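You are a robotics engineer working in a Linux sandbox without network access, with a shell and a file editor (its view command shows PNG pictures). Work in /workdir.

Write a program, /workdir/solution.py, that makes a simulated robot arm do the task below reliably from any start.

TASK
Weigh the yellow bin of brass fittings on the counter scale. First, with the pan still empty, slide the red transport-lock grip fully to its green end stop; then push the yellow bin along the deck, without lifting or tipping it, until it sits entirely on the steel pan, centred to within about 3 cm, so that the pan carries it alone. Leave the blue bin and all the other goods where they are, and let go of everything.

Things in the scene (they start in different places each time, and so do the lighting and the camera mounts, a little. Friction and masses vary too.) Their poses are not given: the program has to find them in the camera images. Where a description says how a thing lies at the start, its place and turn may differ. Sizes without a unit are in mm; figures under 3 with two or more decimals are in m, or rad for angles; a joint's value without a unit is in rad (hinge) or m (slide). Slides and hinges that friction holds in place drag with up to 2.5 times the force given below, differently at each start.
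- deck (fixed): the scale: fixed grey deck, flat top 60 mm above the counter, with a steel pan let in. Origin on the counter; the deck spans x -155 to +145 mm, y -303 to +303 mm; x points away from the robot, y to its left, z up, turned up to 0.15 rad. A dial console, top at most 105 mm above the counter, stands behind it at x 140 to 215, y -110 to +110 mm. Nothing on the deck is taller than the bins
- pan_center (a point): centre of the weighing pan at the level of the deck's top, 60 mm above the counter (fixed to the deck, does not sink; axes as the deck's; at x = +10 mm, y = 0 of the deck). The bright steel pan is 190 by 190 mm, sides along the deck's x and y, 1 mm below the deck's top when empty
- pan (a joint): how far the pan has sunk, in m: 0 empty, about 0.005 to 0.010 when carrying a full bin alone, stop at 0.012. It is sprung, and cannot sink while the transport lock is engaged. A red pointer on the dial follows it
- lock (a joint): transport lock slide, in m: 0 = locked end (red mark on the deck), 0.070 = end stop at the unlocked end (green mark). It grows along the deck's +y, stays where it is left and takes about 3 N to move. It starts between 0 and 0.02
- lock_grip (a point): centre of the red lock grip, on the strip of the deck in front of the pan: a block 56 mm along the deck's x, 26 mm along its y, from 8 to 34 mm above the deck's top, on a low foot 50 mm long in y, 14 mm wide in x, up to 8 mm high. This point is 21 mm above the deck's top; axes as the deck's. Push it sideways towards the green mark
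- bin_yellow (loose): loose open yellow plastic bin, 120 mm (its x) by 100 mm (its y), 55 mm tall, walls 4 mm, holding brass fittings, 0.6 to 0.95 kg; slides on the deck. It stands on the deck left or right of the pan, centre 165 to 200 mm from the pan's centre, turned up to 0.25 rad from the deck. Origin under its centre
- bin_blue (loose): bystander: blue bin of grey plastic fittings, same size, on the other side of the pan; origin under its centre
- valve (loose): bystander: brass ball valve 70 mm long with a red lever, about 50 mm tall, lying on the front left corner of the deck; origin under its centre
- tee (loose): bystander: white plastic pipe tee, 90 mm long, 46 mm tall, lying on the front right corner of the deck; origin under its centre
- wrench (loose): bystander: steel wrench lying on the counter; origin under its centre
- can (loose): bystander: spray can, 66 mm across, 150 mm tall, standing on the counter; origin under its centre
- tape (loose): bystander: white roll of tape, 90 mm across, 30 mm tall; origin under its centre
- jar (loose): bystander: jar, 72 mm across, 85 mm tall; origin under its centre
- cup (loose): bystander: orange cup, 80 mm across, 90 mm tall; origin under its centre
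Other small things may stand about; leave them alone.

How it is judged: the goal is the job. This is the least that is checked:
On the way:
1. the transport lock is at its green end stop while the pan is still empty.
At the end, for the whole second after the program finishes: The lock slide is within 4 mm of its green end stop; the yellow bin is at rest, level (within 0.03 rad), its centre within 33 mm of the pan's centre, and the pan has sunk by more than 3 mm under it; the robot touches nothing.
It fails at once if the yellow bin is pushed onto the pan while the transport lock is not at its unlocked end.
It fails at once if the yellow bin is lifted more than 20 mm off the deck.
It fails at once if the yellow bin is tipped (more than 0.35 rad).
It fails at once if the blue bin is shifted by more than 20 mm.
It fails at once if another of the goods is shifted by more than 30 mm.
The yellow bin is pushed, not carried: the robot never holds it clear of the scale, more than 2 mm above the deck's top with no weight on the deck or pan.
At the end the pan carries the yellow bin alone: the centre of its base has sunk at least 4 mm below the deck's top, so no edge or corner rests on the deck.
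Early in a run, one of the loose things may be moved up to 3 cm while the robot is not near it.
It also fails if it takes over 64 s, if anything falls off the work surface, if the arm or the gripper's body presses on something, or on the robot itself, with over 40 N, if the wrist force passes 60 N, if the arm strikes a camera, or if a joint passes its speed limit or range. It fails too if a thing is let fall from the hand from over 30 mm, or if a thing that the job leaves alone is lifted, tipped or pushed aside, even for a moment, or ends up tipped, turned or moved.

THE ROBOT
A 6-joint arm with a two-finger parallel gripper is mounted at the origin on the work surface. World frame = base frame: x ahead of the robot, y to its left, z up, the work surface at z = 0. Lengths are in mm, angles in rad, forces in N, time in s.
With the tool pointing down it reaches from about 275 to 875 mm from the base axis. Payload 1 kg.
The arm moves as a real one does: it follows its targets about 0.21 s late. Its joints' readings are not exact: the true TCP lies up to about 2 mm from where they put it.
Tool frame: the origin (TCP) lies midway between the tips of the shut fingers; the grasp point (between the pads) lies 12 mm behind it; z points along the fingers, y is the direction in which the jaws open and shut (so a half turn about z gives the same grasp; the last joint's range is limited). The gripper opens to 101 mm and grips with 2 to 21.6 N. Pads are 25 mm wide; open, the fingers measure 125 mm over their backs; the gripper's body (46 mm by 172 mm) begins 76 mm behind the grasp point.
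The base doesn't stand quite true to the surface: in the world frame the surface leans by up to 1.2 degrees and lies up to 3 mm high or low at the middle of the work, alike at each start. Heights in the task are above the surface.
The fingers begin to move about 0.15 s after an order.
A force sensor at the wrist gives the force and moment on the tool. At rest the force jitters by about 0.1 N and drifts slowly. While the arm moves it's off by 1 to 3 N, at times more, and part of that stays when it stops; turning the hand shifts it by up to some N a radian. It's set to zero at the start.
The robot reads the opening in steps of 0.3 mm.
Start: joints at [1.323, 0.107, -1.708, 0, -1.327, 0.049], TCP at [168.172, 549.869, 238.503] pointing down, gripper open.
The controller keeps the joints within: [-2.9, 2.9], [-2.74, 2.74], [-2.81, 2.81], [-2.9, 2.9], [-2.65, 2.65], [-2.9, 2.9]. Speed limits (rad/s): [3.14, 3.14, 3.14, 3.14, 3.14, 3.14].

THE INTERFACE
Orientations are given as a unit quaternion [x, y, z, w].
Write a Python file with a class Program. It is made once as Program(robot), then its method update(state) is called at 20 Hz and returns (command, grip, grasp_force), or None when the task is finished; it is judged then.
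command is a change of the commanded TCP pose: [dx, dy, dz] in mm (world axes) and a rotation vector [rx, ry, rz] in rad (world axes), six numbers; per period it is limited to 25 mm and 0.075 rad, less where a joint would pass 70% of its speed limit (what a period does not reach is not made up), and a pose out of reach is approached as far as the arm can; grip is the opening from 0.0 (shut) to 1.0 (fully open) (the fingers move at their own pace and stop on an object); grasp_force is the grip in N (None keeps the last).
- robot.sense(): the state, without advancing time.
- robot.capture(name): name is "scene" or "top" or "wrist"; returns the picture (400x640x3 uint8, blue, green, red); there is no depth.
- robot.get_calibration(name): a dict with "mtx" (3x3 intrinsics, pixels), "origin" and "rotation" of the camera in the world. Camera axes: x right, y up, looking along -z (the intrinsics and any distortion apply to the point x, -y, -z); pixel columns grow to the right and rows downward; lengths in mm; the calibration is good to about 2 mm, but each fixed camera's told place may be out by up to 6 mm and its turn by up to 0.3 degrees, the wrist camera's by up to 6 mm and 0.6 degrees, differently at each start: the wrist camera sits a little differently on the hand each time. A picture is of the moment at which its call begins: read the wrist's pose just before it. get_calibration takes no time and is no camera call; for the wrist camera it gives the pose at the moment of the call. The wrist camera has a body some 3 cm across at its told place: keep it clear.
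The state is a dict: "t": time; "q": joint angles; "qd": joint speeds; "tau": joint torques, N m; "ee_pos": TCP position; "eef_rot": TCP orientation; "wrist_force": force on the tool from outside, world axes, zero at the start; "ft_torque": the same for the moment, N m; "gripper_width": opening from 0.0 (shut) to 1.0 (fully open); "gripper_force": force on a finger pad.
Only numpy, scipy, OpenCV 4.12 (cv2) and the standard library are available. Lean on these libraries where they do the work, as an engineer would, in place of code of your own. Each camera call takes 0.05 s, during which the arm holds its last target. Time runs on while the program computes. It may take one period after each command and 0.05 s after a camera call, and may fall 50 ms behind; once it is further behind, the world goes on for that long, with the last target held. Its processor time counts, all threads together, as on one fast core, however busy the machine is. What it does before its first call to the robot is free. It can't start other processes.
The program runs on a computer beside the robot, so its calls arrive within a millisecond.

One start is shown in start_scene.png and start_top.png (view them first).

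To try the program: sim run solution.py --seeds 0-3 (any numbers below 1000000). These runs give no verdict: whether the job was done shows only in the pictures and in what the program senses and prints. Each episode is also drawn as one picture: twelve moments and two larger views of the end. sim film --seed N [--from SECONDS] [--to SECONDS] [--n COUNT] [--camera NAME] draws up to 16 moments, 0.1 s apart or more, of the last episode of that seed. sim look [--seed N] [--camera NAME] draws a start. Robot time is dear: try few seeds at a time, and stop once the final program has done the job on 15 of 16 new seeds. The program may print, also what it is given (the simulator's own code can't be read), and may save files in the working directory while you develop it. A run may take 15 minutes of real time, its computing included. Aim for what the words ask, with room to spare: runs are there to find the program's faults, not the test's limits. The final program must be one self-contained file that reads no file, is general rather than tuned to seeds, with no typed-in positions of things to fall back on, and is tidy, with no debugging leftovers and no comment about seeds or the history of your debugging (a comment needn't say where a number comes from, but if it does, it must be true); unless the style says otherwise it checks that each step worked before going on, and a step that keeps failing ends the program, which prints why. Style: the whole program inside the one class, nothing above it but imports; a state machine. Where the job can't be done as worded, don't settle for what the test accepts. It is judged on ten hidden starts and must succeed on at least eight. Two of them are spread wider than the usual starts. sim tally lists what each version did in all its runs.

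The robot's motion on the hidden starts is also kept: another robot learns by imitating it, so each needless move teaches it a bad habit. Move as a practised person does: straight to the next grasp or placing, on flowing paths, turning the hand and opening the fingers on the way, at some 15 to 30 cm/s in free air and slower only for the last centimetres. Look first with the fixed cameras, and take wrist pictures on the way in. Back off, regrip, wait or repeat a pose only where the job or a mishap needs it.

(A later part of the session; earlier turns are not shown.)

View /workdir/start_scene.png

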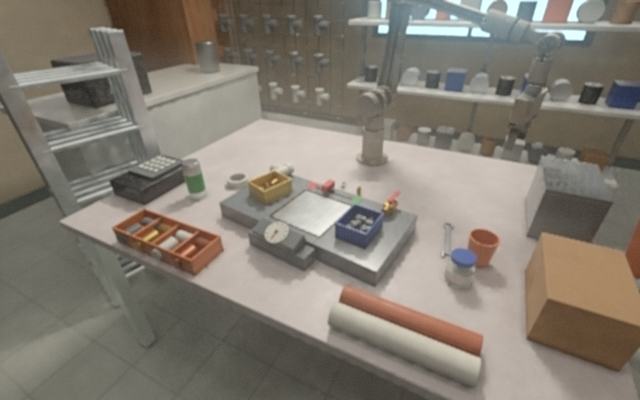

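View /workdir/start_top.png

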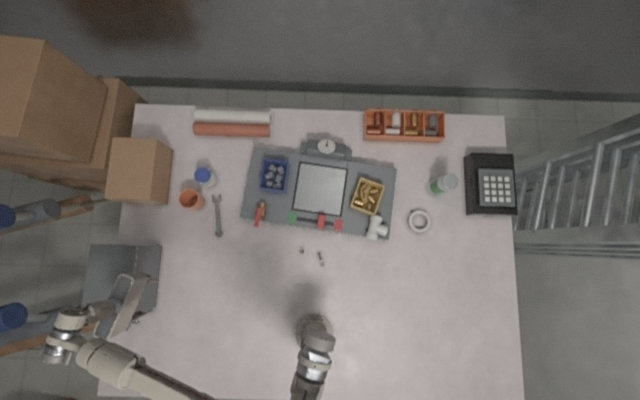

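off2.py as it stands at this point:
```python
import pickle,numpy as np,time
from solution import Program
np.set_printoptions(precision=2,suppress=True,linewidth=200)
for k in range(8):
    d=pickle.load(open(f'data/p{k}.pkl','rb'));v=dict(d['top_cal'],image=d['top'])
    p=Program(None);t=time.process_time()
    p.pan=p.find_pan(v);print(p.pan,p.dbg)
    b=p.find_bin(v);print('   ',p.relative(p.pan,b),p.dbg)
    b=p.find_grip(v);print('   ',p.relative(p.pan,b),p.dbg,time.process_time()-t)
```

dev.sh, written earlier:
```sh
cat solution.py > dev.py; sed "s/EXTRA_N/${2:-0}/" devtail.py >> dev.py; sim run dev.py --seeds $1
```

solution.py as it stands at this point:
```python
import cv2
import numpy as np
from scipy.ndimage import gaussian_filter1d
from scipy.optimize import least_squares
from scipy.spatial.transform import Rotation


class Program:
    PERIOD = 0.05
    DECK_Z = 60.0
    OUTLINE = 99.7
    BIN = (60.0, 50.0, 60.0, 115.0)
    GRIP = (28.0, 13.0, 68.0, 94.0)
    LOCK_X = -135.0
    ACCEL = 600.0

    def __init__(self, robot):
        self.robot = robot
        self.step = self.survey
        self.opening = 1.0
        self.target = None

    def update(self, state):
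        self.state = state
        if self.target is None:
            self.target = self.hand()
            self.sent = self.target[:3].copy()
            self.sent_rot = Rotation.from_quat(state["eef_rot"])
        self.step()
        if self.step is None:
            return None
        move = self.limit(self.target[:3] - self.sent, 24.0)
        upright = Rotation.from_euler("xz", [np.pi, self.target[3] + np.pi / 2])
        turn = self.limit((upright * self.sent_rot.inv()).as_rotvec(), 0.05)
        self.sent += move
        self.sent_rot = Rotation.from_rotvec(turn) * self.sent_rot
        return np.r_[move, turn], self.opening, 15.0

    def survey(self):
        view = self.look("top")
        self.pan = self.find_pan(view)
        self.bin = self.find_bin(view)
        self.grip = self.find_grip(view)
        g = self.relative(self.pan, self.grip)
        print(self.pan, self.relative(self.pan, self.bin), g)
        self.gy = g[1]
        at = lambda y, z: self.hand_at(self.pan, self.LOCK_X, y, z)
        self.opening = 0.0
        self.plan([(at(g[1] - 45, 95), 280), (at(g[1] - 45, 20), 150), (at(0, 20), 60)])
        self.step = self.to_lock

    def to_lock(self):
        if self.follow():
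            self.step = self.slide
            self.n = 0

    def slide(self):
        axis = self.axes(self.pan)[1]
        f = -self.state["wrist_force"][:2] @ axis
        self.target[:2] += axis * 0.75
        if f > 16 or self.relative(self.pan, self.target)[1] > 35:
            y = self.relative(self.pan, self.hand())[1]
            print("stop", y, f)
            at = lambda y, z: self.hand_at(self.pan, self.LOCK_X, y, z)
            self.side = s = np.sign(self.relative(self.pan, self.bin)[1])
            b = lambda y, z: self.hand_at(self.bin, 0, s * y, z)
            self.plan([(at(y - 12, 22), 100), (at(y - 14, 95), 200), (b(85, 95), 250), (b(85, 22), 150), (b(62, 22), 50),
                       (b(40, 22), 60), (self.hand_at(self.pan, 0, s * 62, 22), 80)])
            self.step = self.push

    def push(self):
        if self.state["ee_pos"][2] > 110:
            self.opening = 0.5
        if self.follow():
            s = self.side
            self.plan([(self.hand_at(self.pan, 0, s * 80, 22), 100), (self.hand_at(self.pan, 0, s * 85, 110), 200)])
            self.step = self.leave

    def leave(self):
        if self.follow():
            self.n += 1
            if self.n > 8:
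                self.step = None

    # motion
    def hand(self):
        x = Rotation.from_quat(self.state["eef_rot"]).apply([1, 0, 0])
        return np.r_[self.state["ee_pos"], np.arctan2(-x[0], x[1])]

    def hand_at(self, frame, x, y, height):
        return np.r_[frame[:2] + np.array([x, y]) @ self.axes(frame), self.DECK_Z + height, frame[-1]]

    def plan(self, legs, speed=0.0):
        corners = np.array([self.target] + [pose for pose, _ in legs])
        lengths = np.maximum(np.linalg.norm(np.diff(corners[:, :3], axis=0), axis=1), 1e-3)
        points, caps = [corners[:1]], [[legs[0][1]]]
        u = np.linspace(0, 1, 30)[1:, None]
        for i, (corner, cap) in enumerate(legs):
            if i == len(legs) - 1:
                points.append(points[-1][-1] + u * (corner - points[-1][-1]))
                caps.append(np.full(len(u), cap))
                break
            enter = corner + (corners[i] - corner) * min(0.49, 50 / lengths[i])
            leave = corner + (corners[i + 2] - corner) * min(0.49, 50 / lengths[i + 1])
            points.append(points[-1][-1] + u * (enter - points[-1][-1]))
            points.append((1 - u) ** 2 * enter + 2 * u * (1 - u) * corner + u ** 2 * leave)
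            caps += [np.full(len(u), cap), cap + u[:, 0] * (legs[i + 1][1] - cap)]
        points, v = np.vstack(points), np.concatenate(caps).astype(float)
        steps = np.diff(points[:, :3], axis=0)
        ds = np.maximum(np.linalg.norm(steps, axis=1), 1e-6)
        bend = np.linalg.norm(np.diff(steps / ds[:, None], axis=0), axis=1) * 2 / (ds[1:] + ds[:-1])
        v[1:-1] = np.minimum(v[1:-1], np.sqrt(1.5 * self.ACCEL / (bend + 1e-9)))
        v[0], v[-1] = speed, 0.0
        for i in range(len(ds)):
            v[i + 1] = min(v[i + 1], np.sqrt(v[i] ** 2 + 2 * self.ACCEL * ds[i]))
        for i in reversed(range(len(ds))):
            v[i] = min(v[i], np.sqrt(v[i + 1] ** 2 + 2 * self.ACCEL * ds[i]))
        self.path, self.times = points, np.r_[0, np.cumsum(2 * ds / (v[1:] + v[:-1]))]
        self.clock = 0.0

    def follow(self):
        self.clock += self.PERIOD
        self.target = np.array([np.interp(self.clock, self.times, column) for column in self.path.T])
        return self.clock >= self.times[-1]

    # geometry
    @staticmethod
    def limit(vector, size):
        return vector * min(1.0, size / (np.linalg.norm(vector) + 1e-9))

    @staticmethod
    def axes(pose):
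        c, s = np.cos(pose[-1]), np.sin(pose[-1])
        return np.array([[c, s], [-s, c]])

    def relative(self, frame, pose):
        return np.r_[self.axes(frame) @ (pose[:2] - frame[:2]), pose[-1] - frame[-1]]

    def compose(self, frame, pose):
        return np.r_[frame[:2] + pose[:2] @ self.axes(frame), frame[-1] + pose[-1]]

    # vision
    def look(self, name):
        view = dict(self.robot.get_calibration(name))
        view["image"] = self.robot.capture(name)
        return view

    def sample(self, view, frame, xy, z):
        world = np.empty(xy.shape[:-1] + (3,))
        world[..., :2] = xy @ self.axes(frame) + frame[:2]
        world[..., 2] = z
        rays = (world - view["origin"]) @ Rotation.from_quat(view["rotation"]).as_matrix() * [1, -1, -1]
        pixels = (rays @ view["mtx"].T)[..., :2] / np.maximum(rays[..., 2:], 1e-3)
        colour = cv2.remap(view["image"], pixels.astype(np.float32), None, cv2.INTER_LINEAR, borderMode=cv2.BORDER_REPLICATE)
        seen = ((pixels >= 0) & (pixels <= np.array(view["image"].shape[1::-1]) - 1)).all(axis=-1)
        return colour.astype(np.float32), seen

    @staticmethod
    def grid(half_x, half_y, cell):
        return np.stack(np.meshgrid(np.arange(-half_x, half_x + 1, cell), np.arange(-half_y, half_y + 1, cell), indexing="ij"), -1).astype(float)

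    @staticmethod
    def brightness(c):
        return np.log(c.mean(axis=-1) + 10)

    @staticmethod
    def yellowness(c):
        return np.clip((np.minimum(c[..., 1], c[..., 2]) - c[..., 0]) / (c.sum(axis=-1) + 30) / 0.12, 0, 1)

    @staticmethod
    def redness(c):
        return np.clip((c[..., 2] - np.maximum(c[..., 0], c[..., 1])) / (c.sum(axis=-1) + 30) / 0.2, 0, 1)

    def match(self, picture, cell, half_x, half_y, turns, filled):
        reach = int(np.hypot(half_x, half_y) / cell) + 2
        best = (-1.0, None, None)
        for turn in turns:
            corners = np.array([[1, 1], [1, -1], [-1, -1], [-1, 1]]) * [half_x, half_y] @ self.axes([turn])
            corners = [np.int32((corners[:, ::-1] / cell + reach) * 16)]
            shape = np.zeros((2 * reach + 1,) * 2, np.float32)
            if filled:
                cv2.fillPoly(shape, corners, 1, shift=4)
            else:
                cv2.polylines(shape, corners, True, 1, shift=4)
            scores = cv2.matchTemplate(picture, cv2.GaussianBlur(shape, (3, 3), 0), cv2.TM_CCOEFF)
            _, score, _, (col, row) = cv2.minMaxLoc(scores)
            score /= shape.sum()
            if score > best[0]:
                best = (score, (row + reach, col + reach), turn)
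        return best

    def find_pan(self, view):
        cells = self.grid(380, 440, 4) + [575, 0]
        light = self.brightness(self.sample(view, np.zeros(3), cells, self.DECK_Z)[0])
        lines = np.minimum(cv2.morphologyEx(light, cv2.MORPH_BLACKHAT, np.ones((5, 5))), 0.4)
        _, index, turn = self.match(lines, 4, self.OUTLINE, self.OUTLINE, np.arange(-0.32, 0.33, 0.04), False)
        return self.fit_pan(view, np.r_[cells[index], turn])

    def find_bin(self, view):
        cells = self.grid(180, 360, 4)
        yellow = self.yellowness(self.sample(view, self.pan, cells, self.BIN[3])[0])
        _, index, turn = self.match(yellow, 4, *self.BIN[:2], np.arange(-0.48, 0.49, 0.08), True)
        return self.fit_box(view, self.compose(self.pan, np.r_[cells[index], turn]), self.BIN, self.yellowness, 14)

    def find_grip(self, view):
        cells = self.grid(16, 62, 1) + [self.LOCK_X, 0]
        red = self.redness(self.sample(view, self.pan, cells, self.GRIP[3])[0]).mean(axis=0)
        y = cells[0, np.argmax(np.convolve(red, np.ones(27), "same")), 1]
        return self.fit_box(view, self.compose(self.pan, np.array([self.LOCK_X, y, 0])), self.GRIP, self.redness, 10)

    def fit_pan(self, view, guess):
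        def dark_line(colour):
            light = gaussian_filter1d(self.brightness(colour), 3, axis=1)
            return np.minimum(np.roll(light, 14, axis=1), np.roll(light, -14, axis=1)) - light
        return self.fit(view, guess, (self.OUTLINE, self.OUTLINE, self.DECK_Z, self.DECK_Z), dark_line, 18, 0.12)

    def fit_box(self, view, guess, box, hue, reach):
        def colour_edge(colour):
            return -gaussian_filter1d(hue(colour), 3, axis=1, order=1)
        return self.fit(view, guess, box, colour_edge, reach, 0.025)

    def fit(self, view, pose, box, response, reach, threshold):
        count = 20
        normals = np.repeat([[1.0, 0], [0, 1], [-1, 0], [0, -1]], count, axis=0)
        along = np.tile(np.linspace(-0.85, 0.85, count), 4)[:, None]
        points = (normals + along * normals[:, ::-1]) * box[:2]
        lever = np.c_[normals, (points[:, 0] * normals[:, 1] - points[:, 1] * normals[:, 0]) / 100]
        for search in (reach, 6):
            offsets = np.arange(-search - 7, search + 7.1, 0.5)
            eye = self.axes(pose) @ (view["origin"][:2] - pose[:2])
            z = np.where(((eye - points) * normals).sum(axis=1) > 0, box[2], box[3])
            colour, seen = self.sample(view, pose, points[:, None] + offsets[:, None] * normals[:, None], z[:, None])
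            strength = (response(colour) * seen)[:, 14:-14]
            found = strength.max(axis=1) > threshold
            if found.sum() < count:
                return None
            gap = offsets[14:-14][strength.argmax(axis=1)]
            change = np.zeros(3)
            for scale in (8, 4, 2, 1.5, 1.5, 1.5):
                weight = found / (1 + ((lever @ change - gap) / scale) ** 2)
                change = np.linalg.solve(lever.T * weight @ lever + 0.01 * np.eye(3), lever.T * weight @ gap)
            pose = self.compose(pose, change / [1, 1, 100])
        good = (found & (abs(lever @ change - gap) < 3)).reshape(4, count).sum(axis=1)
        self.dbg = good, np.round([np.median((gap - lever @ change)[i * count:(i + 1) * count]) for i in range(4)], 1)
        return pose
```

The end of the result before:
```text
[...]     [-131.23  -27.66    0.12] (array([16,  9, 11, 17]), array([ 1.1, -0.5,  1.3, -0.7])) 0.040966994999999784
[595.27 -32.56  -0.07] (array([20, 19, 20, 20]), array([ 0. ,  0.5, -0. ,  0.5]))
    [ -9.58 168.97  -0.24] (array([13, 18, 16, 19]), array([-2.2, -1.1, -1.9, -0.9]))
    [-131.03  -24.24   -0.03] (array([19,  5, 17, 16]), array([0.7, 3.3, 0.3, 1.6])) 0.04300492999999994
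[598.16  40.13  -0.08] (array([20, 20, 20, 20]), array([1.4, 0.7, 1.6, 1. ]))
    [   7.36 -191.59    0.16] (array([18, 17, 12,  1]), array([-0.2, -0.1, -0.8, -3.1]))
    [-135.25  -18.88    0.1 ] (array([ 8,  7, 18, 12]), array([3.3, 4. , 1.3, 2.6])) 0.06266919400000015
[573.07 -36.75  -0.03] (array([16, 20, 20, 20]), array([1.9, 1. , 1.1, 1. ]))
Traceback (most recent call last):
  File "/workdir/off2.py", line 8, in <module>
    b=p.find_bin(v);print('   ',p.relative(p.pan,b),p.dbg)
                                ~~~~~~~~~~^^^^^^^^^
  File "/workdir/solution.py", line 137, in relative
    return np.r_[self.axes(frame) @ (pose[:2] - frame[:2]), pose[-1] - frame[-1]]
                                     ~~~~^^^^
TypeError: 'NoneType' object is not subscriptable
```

```bash
cd /workdir; python3 - <<'E'
s=open('solution.py').read()
s=s.replace("np.clip((np.minimum(c[..., 1], c[..., 2]) - c[..., 0]) / (c.sum(axis=-1) + 30) / 0.12, 0, 1)","np.maximum(np.minimum(c[..., 1], c[..., 2]) - c[..., 0], 0)")
s=s.replace("np.clip((c[..., 2] - np.maximum(c[..., 0], c[..., 1])) / (c.sum(axis=-1) + 30) / 0.2, 0, 1)","np.maximum(c[..., 2] - np.maximum(c[..., 0], c[..., 1]), 0)")
s=s.replace("colour_edge, reach, 0.025)","colour_edge, reach, 1.0)")
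open('solution.py','w').write(s)
E
python3 off2.py && bash dev.sh 4 8
```

```text
[ 554.48 -107.42   -0.15] (array([20, 20, 20, 20]), array([ 0. ,  0.5, -0. ,  0.5]))
    [   5.82 -168.49    0.13] (array([19,  3,  0, 20]), array([0.2, 2.8, 1.4, 0.3]))
    [-133.35  -28.28    0.02] (array([20, 20, 20, 20]), array([-0.2, -0.1, -0.1, -0.4])) 0.04325396200000009
[574.01   2.24   0.14] (array([20, 20, 20, 20]), array([0.5, 1. , 0.5, 0.5]))
    [   3.62 -195.54   -0.05] (array([20, 15, 11, 18]), array([1.1, 2.1, 2. , 1.3]))
    [-132.93  -17.89    0.  ] (array([20, 20, 19, 20]), array([-0.6,  0.5, -0.8,  0.4])) 0.039286066999999925
[ 569.7  -114.12    0.02] (array([20, 20, 20, 20]), array([0.1, 0.7, 0.4, 1. ]))
Traceback (most recent call last):
  File "/workdir/off2.py", line 8, in <module>
    b=p.find_bin(v);print('   ',p.relative(p.pan,b),p.dbg)
                                ~~~~~~~~~~^^^^^^^^^
  File "/workdir/solution.py", line 137, in relative
    return np.r_[self.axes(frame) @ (pose[:2] - frame[:2]), pose[-1] - frame[-1]]
                                     ~~~~^^^^
TypeError: 'NoneType' object is not subscriptable
```

```bash
cd /workdir; cat > off3.py <<'E'
import pickle,numpy as np,time,cv2
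from solution import Program
np.set_printoptions(precision=2,suppress=True,linewidth=200)
o=[]
for k in range(8):
    d=pickle.load(open(f'data/p{k}.pkl','rb'));v=dict(d['top_cal'],image=d['top'])
    p=Program(None);p.pan=p.find_pan(v)
    cells=p.grid(180,360,4);y=p.yellowness(p.sample(v,p.pan,cells,115)[0])
    s,i,t=p.match(y,4,60,50,np.arange(-.48,.49,.08),True);print(s,cells[i],t)
    o.append(cv2.resize(np.uint8(np.clip(y*2.5,0,255))[::-1,::-1],None,fx=4,fy=4,interpolation=0))
cv2.imwrite('pics/a.png',np.vstack([np.hstack(o[i:i+2]) for i in (0,2,4,6)]))
E
python3 off3.py
```

View /workdir/pics/a.png

```text
16.705475 [   0. -164.] 0.08000000000000007
17.745182 [   0. -192.] -0.0799999999999999
13.149008 [   8. -188.] -0.0799999999999999
15.436555 [  12. -176.] -0.0799999999999999
13.050161 [ -12. -176.] -0.31999999999999995
14.347898 [-20. 176.] -0.31999999999999995
15.175952 [   8. -180.] 0.08000000000000007
11.380092 [ 20. 184.] -0.0799999999999999
```

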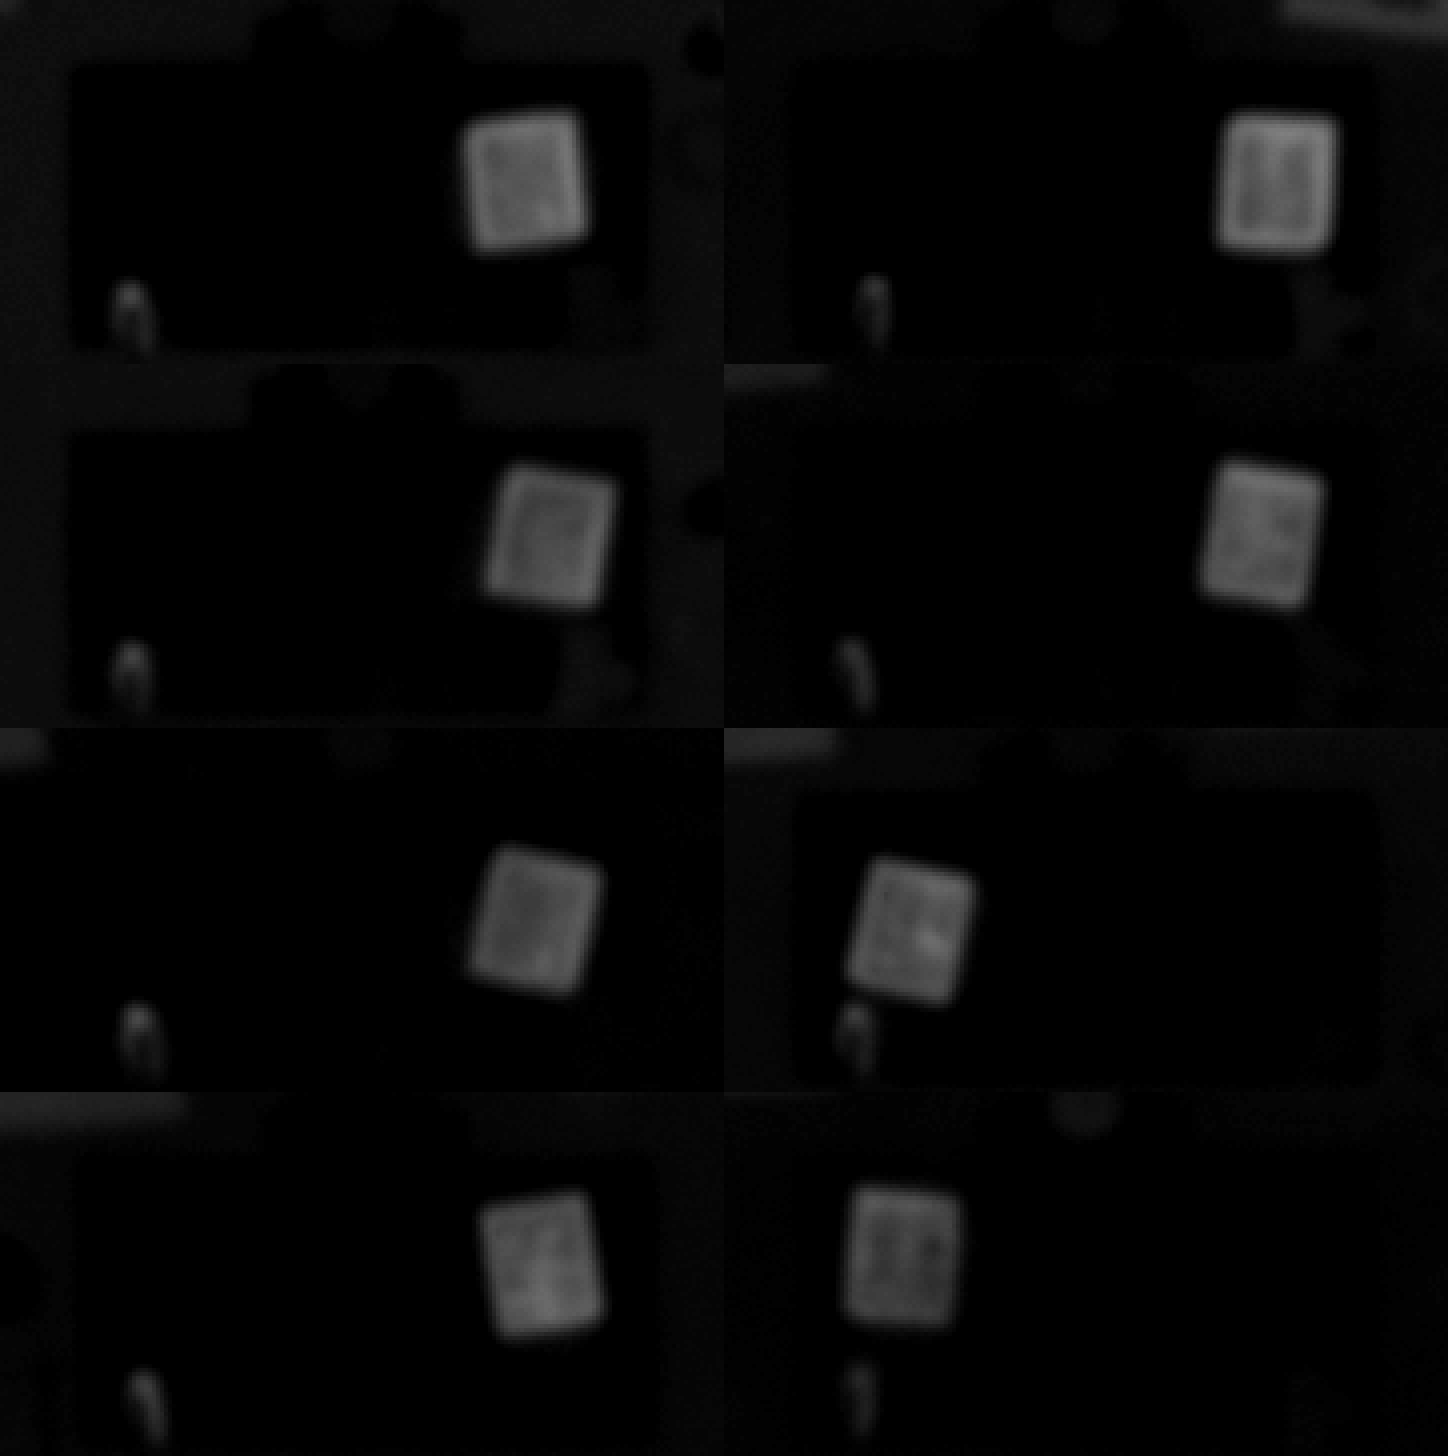

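```bash
cd /workdir; sed -i 's/colour_edge, reach, 1.0)/colour_edge, reach, 0.4)/; s/-gaussian_filter1d(hue(colour), 3,/-gaussian_filter1d(hue(colour), 4,/' solution.py; python3 off2.py && bash dev.sh 4 8
```

```text
[ 554.48 -107.42   -0.15] (array([20, 20, 20, 20]), array([ 0. ,  0.5, -0. ,  0.5]))
    [   4.62 -167.81    0.11] (array([20, 18, 18, 20]), array([1.1, 1.8, 0.9, 1.2]))
    [-133.06  -28.28    0.01] (array([20, 20, 20, 20]), array([-0.3, -0.6, -0.2, -0.4])) 0.08837843700000003
[574.01   2.24   0.14] (array([20, 20, 20, 20]), array([0.5, 1. , 0.5, 0.5]))
    [   3.37 -195.76   -0.05] (array([19, 16, 14, 19]), array([1.3, 2.1, 1.6, 1.4]))
    [-133.02  -18.03   -0.01] (array([20, 20, 20, 20]), array([-0.6,  0.7, -0.7,  0.7])) 0.03144796900000002
[ 569.7  -114.12    0.02] (array([20, 20, 20, 20]), array([0.1, 0.7, 0.4, 1. ]))
    [  12.97 -194.35   -0.16] (array([19, 19, 18, 19]), array([0. , 2.1, 0.2, 1.4]))
    [-134.86  -22.76    0.  ] (array([20, 20, 20, 20]), array([-0.2, -0.5, -0.3, -0.5])) 0.03633589200000009
[564.19 -36.73  -0.13] (array([20, 20, 20, 20]), array([-0.5, -0.4, -0.5, -0.6]))
    [  16.25 -178.81   -0.16] (array([19, 16, 19, 19]), array([1. , 1.8, 1.1, 1.5]))
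    [-133.08  -18.77    0.01] (array([19, 20, 19, 20]), array([-0.8,  0.3, -1.5,  0.3])) 0.03140210099999985
[590.85 -87.78  -0.12] (array([20, 18, 20, 20]), array([-0.5,  0.5, -0.8,  0.2]))
    [  -6.42 -178.32   -0.24] (array([19, 12, 17, 19]), array([-0.5,  2.3, -0.8,  1.6]))
    [-133.3   -23.79   -0.  ] (array([20, 20, 19, 20]), array([-0.7, -0. , -0.4,  0.1])) 0.031007381
[595.27 -32.56  -0.07] (array([20, 19, 20, 20]), array([ 0. ,  0.5, -0. ,  0.5]))
    [-16.37 177.77  -0.22] (array([20, 19, 18, 20]), array([0.6, 0.2, 1.4, 0.1]))
    [-133.94  -19.33   -0.01] (array([20, 20, 18, 20]), array([-1. ,  0.5, -1.5,  0.5])) 0.032459747999999955
[598.16  40.13  -0.08] (array([20, 20, 20, 20]), array([1.4, 0.7, 1.6, 1. ]))
    [  14.41 -182.06    0.16] (array([17, 16, 17, 20]), array([0.8, 1.3, 0.7, 1.3]))
    [-134.15  -17.19    0.  ] (array([20, 20, 20, 20]), array([-0.7,  0. , -0.8, -0. ])) 0.035089353000000045
[573.07 -36.75  -0.03] (array([16, 20, 20, 20]), array([1.9, 1. , 1.1, 1. ]))
    [ 21.01 186.34  -0.07] (array([19, 19, 13, 19]), array([1.1, 0.9, 2.3, 0.9]))
    [-133.99  -16.81   -0.  ] (array([20, 20, 17, 20]), array([-0.4, -0.1, -0.6, -0.2])) 0.03248784599999999
seed 4: ran (16.23 s, 0.23 s of it while the program computed)
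  peaks (forces smoothed over 0.04 s; joint_speed as a share of its limit): {'wrist_N': 10.82, 'joint_speed': 0.26}
  printed:
    [564.19 -36.73  -0.13] [  16.25 -178.81   -0.16] [-133.08  -18.77    0.01]
    stop 34.235497722985535 7.678197614110332
    saved 0
seed 4 drawn, picture: /workdir/pics/film_9_4.png
1 run
```

View /workdir/pics/film_9_4.png

```bash
cd /workdir; cat > show.py <<'E'
import pickle,sys,numpy as np,cv2
from solution import Program
from scipy.spatial.transform import Rotation as R
np.set_printoptions(precision=1,suppress=True,linewidth=200,sign=' ',floatmode='fixed')
log,views=pickle.load(open(f'data/r{sys.argv[1]}.pkl','rb'));p=Program(None)
n=int(sys.argv[2]) if len(sys.argv)>2 else 3
for i,l in enumerate(log):
  if i%n==0 and l['pan'] is not None:
    pan=l['pan'];A=p.axes(pan)
    print(f"{l['t']:5.2f} {l['step']:10s}",np.r_[A@(l['ee_pos'][:2]-pan[:2]),l['ee_pos'][2]-60],np.r_[A@(l['sent']-l['ee_pos'])[:2],(l['sent']-l['ee_pos'])[2]],np.r_[A@l['wrist_force'][:2],l['wrist_force'][2]],round(l['gripper_width'],2),R.from_quat(l['eef_rot']).apply([0,0,100])[:2],round(l['cpu']*1000))
w=[cv2.putText(cv2.resize(v['image'],(480,300),interpolation=cv2.INTER_AREA),f"{v['t']:.1f} {v['step']}",(5,20),0,.6,(0,255,255),2) for v in views if v['name']=='wrist']
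w=w[-32:]
while len(w)%4:w.append(w[0]*0)
cv2.imwrite('pics/a.png',np.vstack([np.hstack(w[i:i+4]) for i in range(0,len(w),4)]))
E
python3 show.py 0
```

View /workdir/pics/a.png

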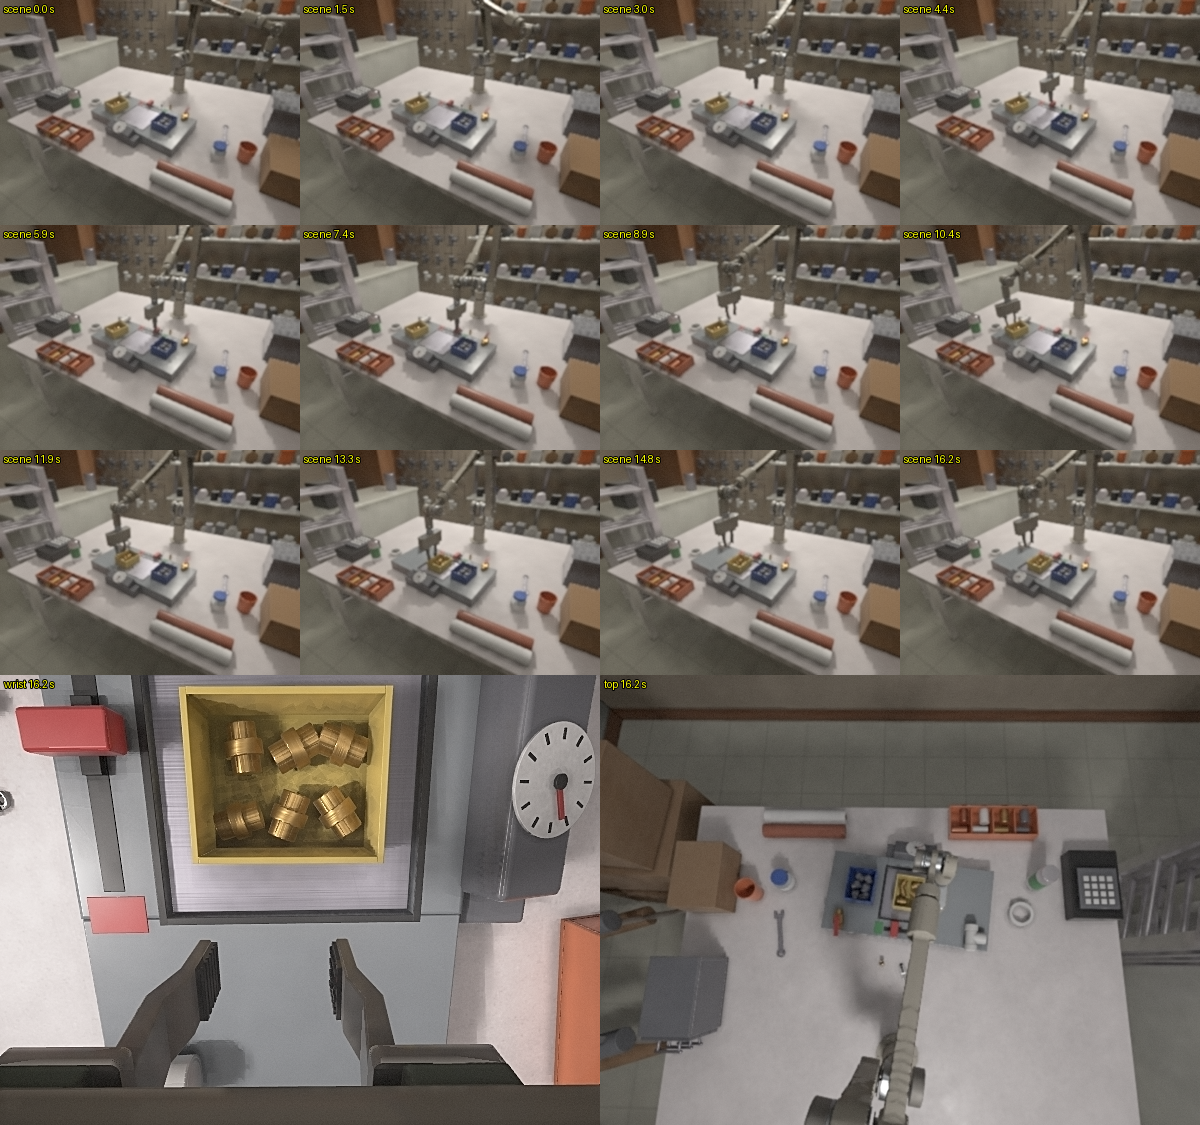

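```text
 0.00 survey     [-470.2  523.9  165.4] [ 0.0  0.0  0.0] [ 0.0  0.0  0.0] 1.0 [-0.8 -2.2] 56
 0.20 to_lock    [-469.7  525.2  166.1] [  5.5 -11.7  -2.0] [ 0.1  0.7 -0.3] 1.0 [-0.5 -1.3] 0
 0.35 to_lock    [-466.9  522.7  172.4] [ 10.3 -22.8  -9.8] [-0.4  0.3  0.0] 0.85 [ 0.3  0.8] 0
 0.55 to_lock    [-458.4  510.7  175.1] [ 18.3 -39.6 -16.0] [-0.5 -0.4 -0.6] 0.57 [ 0.7  1.8] 1
 0.70 to_lock    [-448.0  494.0  174.2] [ 28.4 -58.8 -19.4] [-0.8  0.2 -0.1] 0.35 [ 0.8  2.2] 0
 0.85 to_lock    [-430.5  464.3  171.4] [ 31.6 -65.4 -20.9] [-0.2  1.1 -0.3] 0.14 [ 0.8  2.2] 0
 1.05 to_lock    [-407.5  424.1  167.1] [ 29.2 -61.5 -21.0] [-0.4  2.3  0.3] 0.01 [ 0.8  2.5] 0
 1.20 to_lock    [-389.2  392.4  163.7] [ 31.7 -66.0 -22.0] [-0.5  0.2 -0.8] 0.01 [ 0.9  2.5] 0
 1.40 to_lock    [-362.1  345.3  158.5] [ 25.2 -55.2 -21.1] [ 1.3 -0.8 -1.4] 0.01 [ 1.0  2.5] 0
 1.55 to_lock    [-346.3  317.3  155.2] [ 30.1 -63.5 -22.1] [-0.0 -0.6 -0.7] 0.01 [ 1.0  2.6] 0
 1.70 to_lock    [-327.2  284.2  151.2] [ 31.7 -66.7 -22.5] [-0.2 -0.3 -0.5] 0.01 [ 1.1  2.6] 0
 1.90 to_lock    [-301.7  239.1  145.7] [ 27.0 -57.9 -21.3] [ 0.7 -0.2  0.2] 0.01 [ 1.1  2.5] 0
 2.05 to_lock    [-285.0  210.4  142.5] [ 30.9 -65.5 -22.4] [-0.2  1.0  0.5] 0.01 [ 1.2  2.7] 0
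 2.20 to_lock    [-265.5  176.0  138.2] [ 32.1 -67.4 -22.5] [ 0.0  0.2  0.3] 0.01 [ 1.1  2.5] 0
 2.40 to_lock    [-242.3  134.3  133.3] [ 29.7 -62.0 -22.0] [-0.5  0.6 -1.3] 0.01 [ 1.1  2.6] 0
 2.55 to_lock    [-224.5  102.3  128.9] [ 32.6 -66.3 -22.0] [-0.7 -0.3 -0.5] 0.01 [ 1.1  2.4] 0
 2.75 to_lock    [-197.7   55.5  123.2] [ 26.4 -55.8 -20.6] [ 0.1 -0.8  0.3] 0.01 [ 1.0  2.2] 0
 2.90 to_lock    [-182.2   27.3  119.6] [ 31.0 -62.7 -22.6] [ 0.1  0.7  0.8] 0.01 [ 0.9  2.3] 0
 3.05 to_lock    [-163.1   -5.4  115.6] [ 24.6 -52.3 -34.1] [ 0.0 -0.5 -1.3] 0.01 [ 0.9  2.2] 0
 3.25 to_lock    [-143.3  -41.4  101.8] [  8.3 -22.4 -43.9] [ 0.6 -0.2 -0.8] 0.01 [ 0.8  2.1] 0
 3.40 to_lock    [-135.3  -52.9   86.8] [  0.3  -7.9 -49.1] [ 1.0 -0.1  0.5] 0.01 [ 1.0  2.1] 0
 3.55 to_lock    [-133.6  -55.1   65.3] [ -1.4   3.8 -40.3] [ 0.3 -0.3 -0.1] 0.01 [ 0.6  2.3] 0
 3.75 to_lock    [-134.1  -49.5   44.5] [ -0.9   9.5 -23.9] [-0.1 -0.5 -0.1] 0.01 [ 0.3  2.3] 0
 3.90 to_lock    [-133.2  -40.4   37.6] [ -1.8  10.0 -17.6] [-0.4 -0.3 -1.0] 0.01 [ 0.5  2.3] 0
 4.10 to_lock    [-131.7  -29.5   36.0] [ -3.3   8.1 -16.0] [-0.2 -4.4  3.0] 0.01 [ 0.7  1.8] 0
 4.25 to_lock    [-131.8  -21.5   35.8] [ -3.2   9.1 -15.8] [-1.0 -3.7  5.3] 0.01 [ 0.7  2.0] 1
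 4.40 to_lock    [-131.8  -13.0   35.8] [ -3.2   9.6 -15.8] [-1.1 -3.5  6.7] 0.01 [ 0.7  2.0] 0
 4.60 to_lock    [-131.9   -1.7   35.6] [ -3.1   1.7 -15.6] [-0.8 -2.9  6.8] 0.01 [ 0.8  2.1] 0
 4.75 slide      [-131.9    3.5   35.6] [ -3.1  -1.2 -15.6] [-0.3 -3.2  7.3] 0.01 [ 0.8  2.1] 0
 4.90 slide      [-131.9    6.2   35.6] [ -3.1  -1.7 -15.6] [-0.4 -3.1  7.0] 0.01 [ 0.8  2.1] 0
 5.10 slide      [-131.9    9.0   35.6] [ -3.1  -2.2 -15.6] [-0.6 -2.9  6.8] 0.01 [ 0.8  2.1] 0
 5.25 slide      [-132.0   11.0   35.5] [ -3.0  -2.0 -15.5] [-0.4 -3.1  6.8] 0.01 [ 0.8  2.1] 0
 5.45 slide      [-132.0   13.9   35.5] [ -3.0  -2.6 -15.5] [-0.8 -3.1  6.6] 0.01 [ 0.8  2.1] 0
 5.60 slide      [-132.0   15.7   35.5] [ -3.0  -2.2 -15.5] [-0.4 -2.9  7.0] 0.01 [ 0.8  2.1] 0
 5.75 slide      [-132.0   17.7   35.5] [ -3.0  -2.0 -15.5] [-0.4 -3.1  7.0] 0.01 [ 0.8  2.1] 1
 5.95 slide      [-132.0   20.6   35.4] [ -3.0  -2.6 -15.4] [-0.7 -3.2  6.7] 0.01 [ 0.8  2.1] 1
 6.10 slide      [-132.0   22.4   35.4] [ -3.0  -2.1 -15.4] [-0.6 -3.0  6.8] 0.01 [ 0.8  2.1] 0
 6.25 slide      [-132.1   23.9   35.4] [ -2.9  -1.4 -15.4] [-0.4 -4.5  6.8] 0.01 [ 0.7  2.0] 0
 6.45 slide      [-132.1   24.0   35.4] [ -2.9   0.8 -15.4] [-0.2 -7.6  7.1] 0.01 [ 0.6  1.5] 0
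 6.60 slide      [-132.0   25.6   35.5] [ -3.0   1.4 -15.5] [-0.3 -7.2  7.2] 0.01 [ 0.6  1.4] 0
 6.80 slide      [-131.9   28.3   35.5] [ -3.1   0.9 -15.5] [-0.2 -7.4  7.1] 0.01 [ 0.6  1.4] 0
 6.95 slide      [-131.9   30.0   35.5] [ -3.1   1.5 -15.5] [ 0.2 -7.5  7.5] 0.01 [ 0.6  1.4] 0
 7.10 slide      [-131.9   32.1   35.5] [ -3.1   1.7 -15.5] [-0.1 -7.9  7.3] 0.01 [ 0.6  1.4] 0
 7.30 push       [-131.8   34.8   35.6] [ -3.2  -0.3 -15.5] [ 0.5 -7.7  7.5] 0.01 [ 0.7  1.4] 0
 7.45 push       [-131.8   36.6   35.6] [ -3.2  -9.9 -13.3] [-0.1 -6.8  7.2] 0.01 [ 0.7  1.4] 0
 7.60 push       [-131.8   36.5   35.7] [ -3.2 -14.1   2.5] [ 0.3 -2.7  5.1] 0.01 [ 0.8  2.1] 0
 7.80 push       [-136.9   32.1   39.8] [  2.1 -11.5  26.2] [ 1.1  0.0 -1.6] 0.01 [-0.3  2.5] 0
 7.95 push       [-135.0   29.3   60.5] [  5.7 -20.7  26.0] [-0.5  1.4 -0.6] 0.01 [ 0.1  2.5] 1
 8.15 push       [-128.8   19.2   91.5] [ 13.2 -38.7   3.3] [-0.0 -1.3  0.7] 0.09 [ 0.6  2.4] 0
 8.30 push       [-121.7    3.1  102.8] [ 22.4 -56.4  -7.8] [-0.3  1.2  0.6] 0.3 [ 0.5  2.4] 0
 8.45 push       [-107.9  -24.6  107.0] [ 25.0 -62.4 -12.0] [-1.3  0.1  0.5] 0.48 [ 0.6  2.4] 0
 8.65 push       [-88.3 -66.2 107.3] [ 21.8 -54.6 -12.3] [ 0.8 -1.1 -0.5] 0.5 [ 0.5  2.2] 0
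 8.80 push       [-75.6 -93.0 107.2] [ 25.4 -61.5 -12.2] [ 0.8  0.3  0.0] 0.5 [ 0.4  2.3] 0
 8.95 push       [ -59.9 -124.7  107.0] [ 26.1 -63.5 -12.0] [ 1.0  1.0 -0.2] 0.5 [ 0.4  2.4] 0
 9.15 push       [ -41.8 -163.4  106.2] [ 24.4 -58.5 -11.3] [-0.4  0.6  0.9] 0.5 [ 0.2  2.5] 0
 9.30 push       [ -27.1 -192.9  106.0] [ 23.3 -57.0 -18.9] [ 0.5  0.4 -0.0] 0.5 [ 0.3  2.4] 0
 9.50 push       [  -7.5 -232.6  100.1] [  9.6 -29.3 -32.6] [ 0.7 -1.0  0.1] 0.5 [ 0.5  2.3] 0
 9.65 push       [  -0.5 -247.8   89.2] [  2.9 -14.5 -43.7] [ 0.5 -0.7  0.7] 0.5 [ 0.5  2.4] 0
 9.80 push       [   3.1 -254.1   71.6] [ -0.2  -5.1 -42.7] [ 0.6 -1.2  0.4] 0.5 [ 0.7  2.3] 0
10.00 push       [   3.6 -253.6   48.5] [  0.6   1.8 -26.4] [-0.2 -0.6 -0.1] 0.5 [ 0.6  2.3] 0
10.15 push       [   5.1 -249.9   39.9] [  0.4   5.7 -17.9] [-0.3 -0.3 -0.2] 0.5 [ 0.8  2.2] 0
10.30 push       [   6.2 -242.7   36.4] [  0.6   6.7 -14.4] [-0.2 -0.1 -0.4] 0.5 [ 0.8  2.2] 0
10.50 push       [   7.4 -235.5   35.5] [  0.8   8.2 -13.5] [-1.2 -2.6  0.1] 0.5 [ 0.7  1.9] 0
10.65 push       [   9.0 -227.2   35.4] [ -0.4   9.5 -13.4] [-0.5 -1.8 -0.0] 0.5 [ 0.9  2.1] 0
10.85 push       [  10.2 -214.8   35.2] [ -1.7   7.3 -13.2] [-0.0 -1.3 -0.4] 0.5 [ 0.9  2.2] 0
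11.00 push       [  10.3 -207.2   35.2] [ -2.2  10.6 -13.2] [ 0.3 -1.7 -0.2] 0.5 [ 0.9  2.2] 0
11.15 push       [   9.9 -197.0   35.0] [ -2.3  11.6 -13.0] [ 0.4 -1.6 -0.1] 0.5 [ 0.8  2.3] 0
11.35 push       [   9.2 -182.9   34.9] [ -2.2   9.1 -12.9] [-0.4 -1.0 -0.9] 0.5 [ 0.7  2.3] 0
11.50 push       [   8.8 -174.7   34.9] [ -2.5  12.9 -12.9] [ 1.0 -1.8 -1.4] 0.5 [ 0.7  2.2] 0
11.65 push       [   8.3 -163.4   35.2] [ -2.8  13.5 -13.2] [ 0.4 -1.4 -0.4] 0.5 [ 0.7  2.2] 0
11.85 push       [   7.7 -149.2   35.4] [ -3.0  11.3 -13.4] [ 0.1 -1.9  0.1] 0.5 [ 0.7  2.3] 0
12.00 push       [   7.0 -139.2   35.4] [ -3.0  13.2 -13.4] [ 0.7 -2.0  0.3] 0.5 [ 0.7  2.3] 0
12.20 push       [   5.7 -123.5   35.0] [ -2.5   9.6 -13.0] [ 0.4 -0.9 -0.5] 0.5 [ 0.6  2.3] 0
12.35 push       [   4.9 -114.6   34.7] [ -2.4  12.6 -12.7] [ 0.9 -1.9 -0.3] 0.5 [ 0.5  2.3] 0
12.50 push       [   3.8 -103.1   34.4] [ -2.1  13.1 -12.4] [-0.2 -1.7 -1.0] 0.5 [ 0.4  2.4] 0
12.70 push       [  3.2 -88.1  34.7] [ -2.2  10.1 -12.7] [ 0.0 -0.5 -1.0] 0.5 [ 0.4  2.4] 0
12.85 push       [  3.0 -79.4  35.0] [ -2.7  13.0 -13.0] [ 0.1 -1.6 -1.4] 0.5 [ 0.5  2.3] 0
13.00 push       [  2.2 -67.8  35.0] [ -2.2   5.8 -13.0] [ 0.6 -1.1 -1.1] 0.5 [ 0.5  2.3] 0
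13.20 leave      [  1.8 -57.9  35.2] [ -1.8 -10.8 -13.2] [ 0.3 -0.9 -1.1] 0.5 [ 0.5  2.3] 0
13.35 leave      [  1.7 -57.4  35.4] [ -1.7 -19.7  -6.9] [-0.5  0.6  0.2] 0.5 [ 0.5  2.5] 0
13.55 leave      [ -0.6 -67.1  38.3] [  0.6 -14.3  12.7] [-0.4 -0.3 -0.8] 0.5 [-0.0  2.5] 0
13.70 leave      [  0.7 -72.1  51.4] [ -0.7 -11.2  28.8] [-0.4  0.5 -0.7] 0.5 [ 0.2  2.4] 0
13.85 leave      [  1.5 -75.2  75.0] [-1.5 -9.3 26.8] [ 0.2 -0.5 -0.4] 0.5 [ 0.4  2.4] 0
14.05 leave      [  3.2 -77.5 107.7] [-3.2 -7.5  1.9] [ 0.1  0.4  0.6] 0.5 [ 1.0  2.2] 0
14.20 leave      [  1.5 -78.1 117.2] [-1.5 -6.9 -7.2] [-0.1 -0.4 -0.0] 0.5 [ 0.5  2.3] 0
14.35 leave      [  1.5 -78.4 121.5] [ -1.5  -6.6 -11.5] [-0.1 -0.1 -0.1] 0.5 [ 0.4  2.3] 0
14.55 leave      [  1.1 -78.5 122.2] [ -1.1  -6.5 -12.2] [ 0.0  0.0 -0.1] 0.5 [ 0.3  2.3] 0
```

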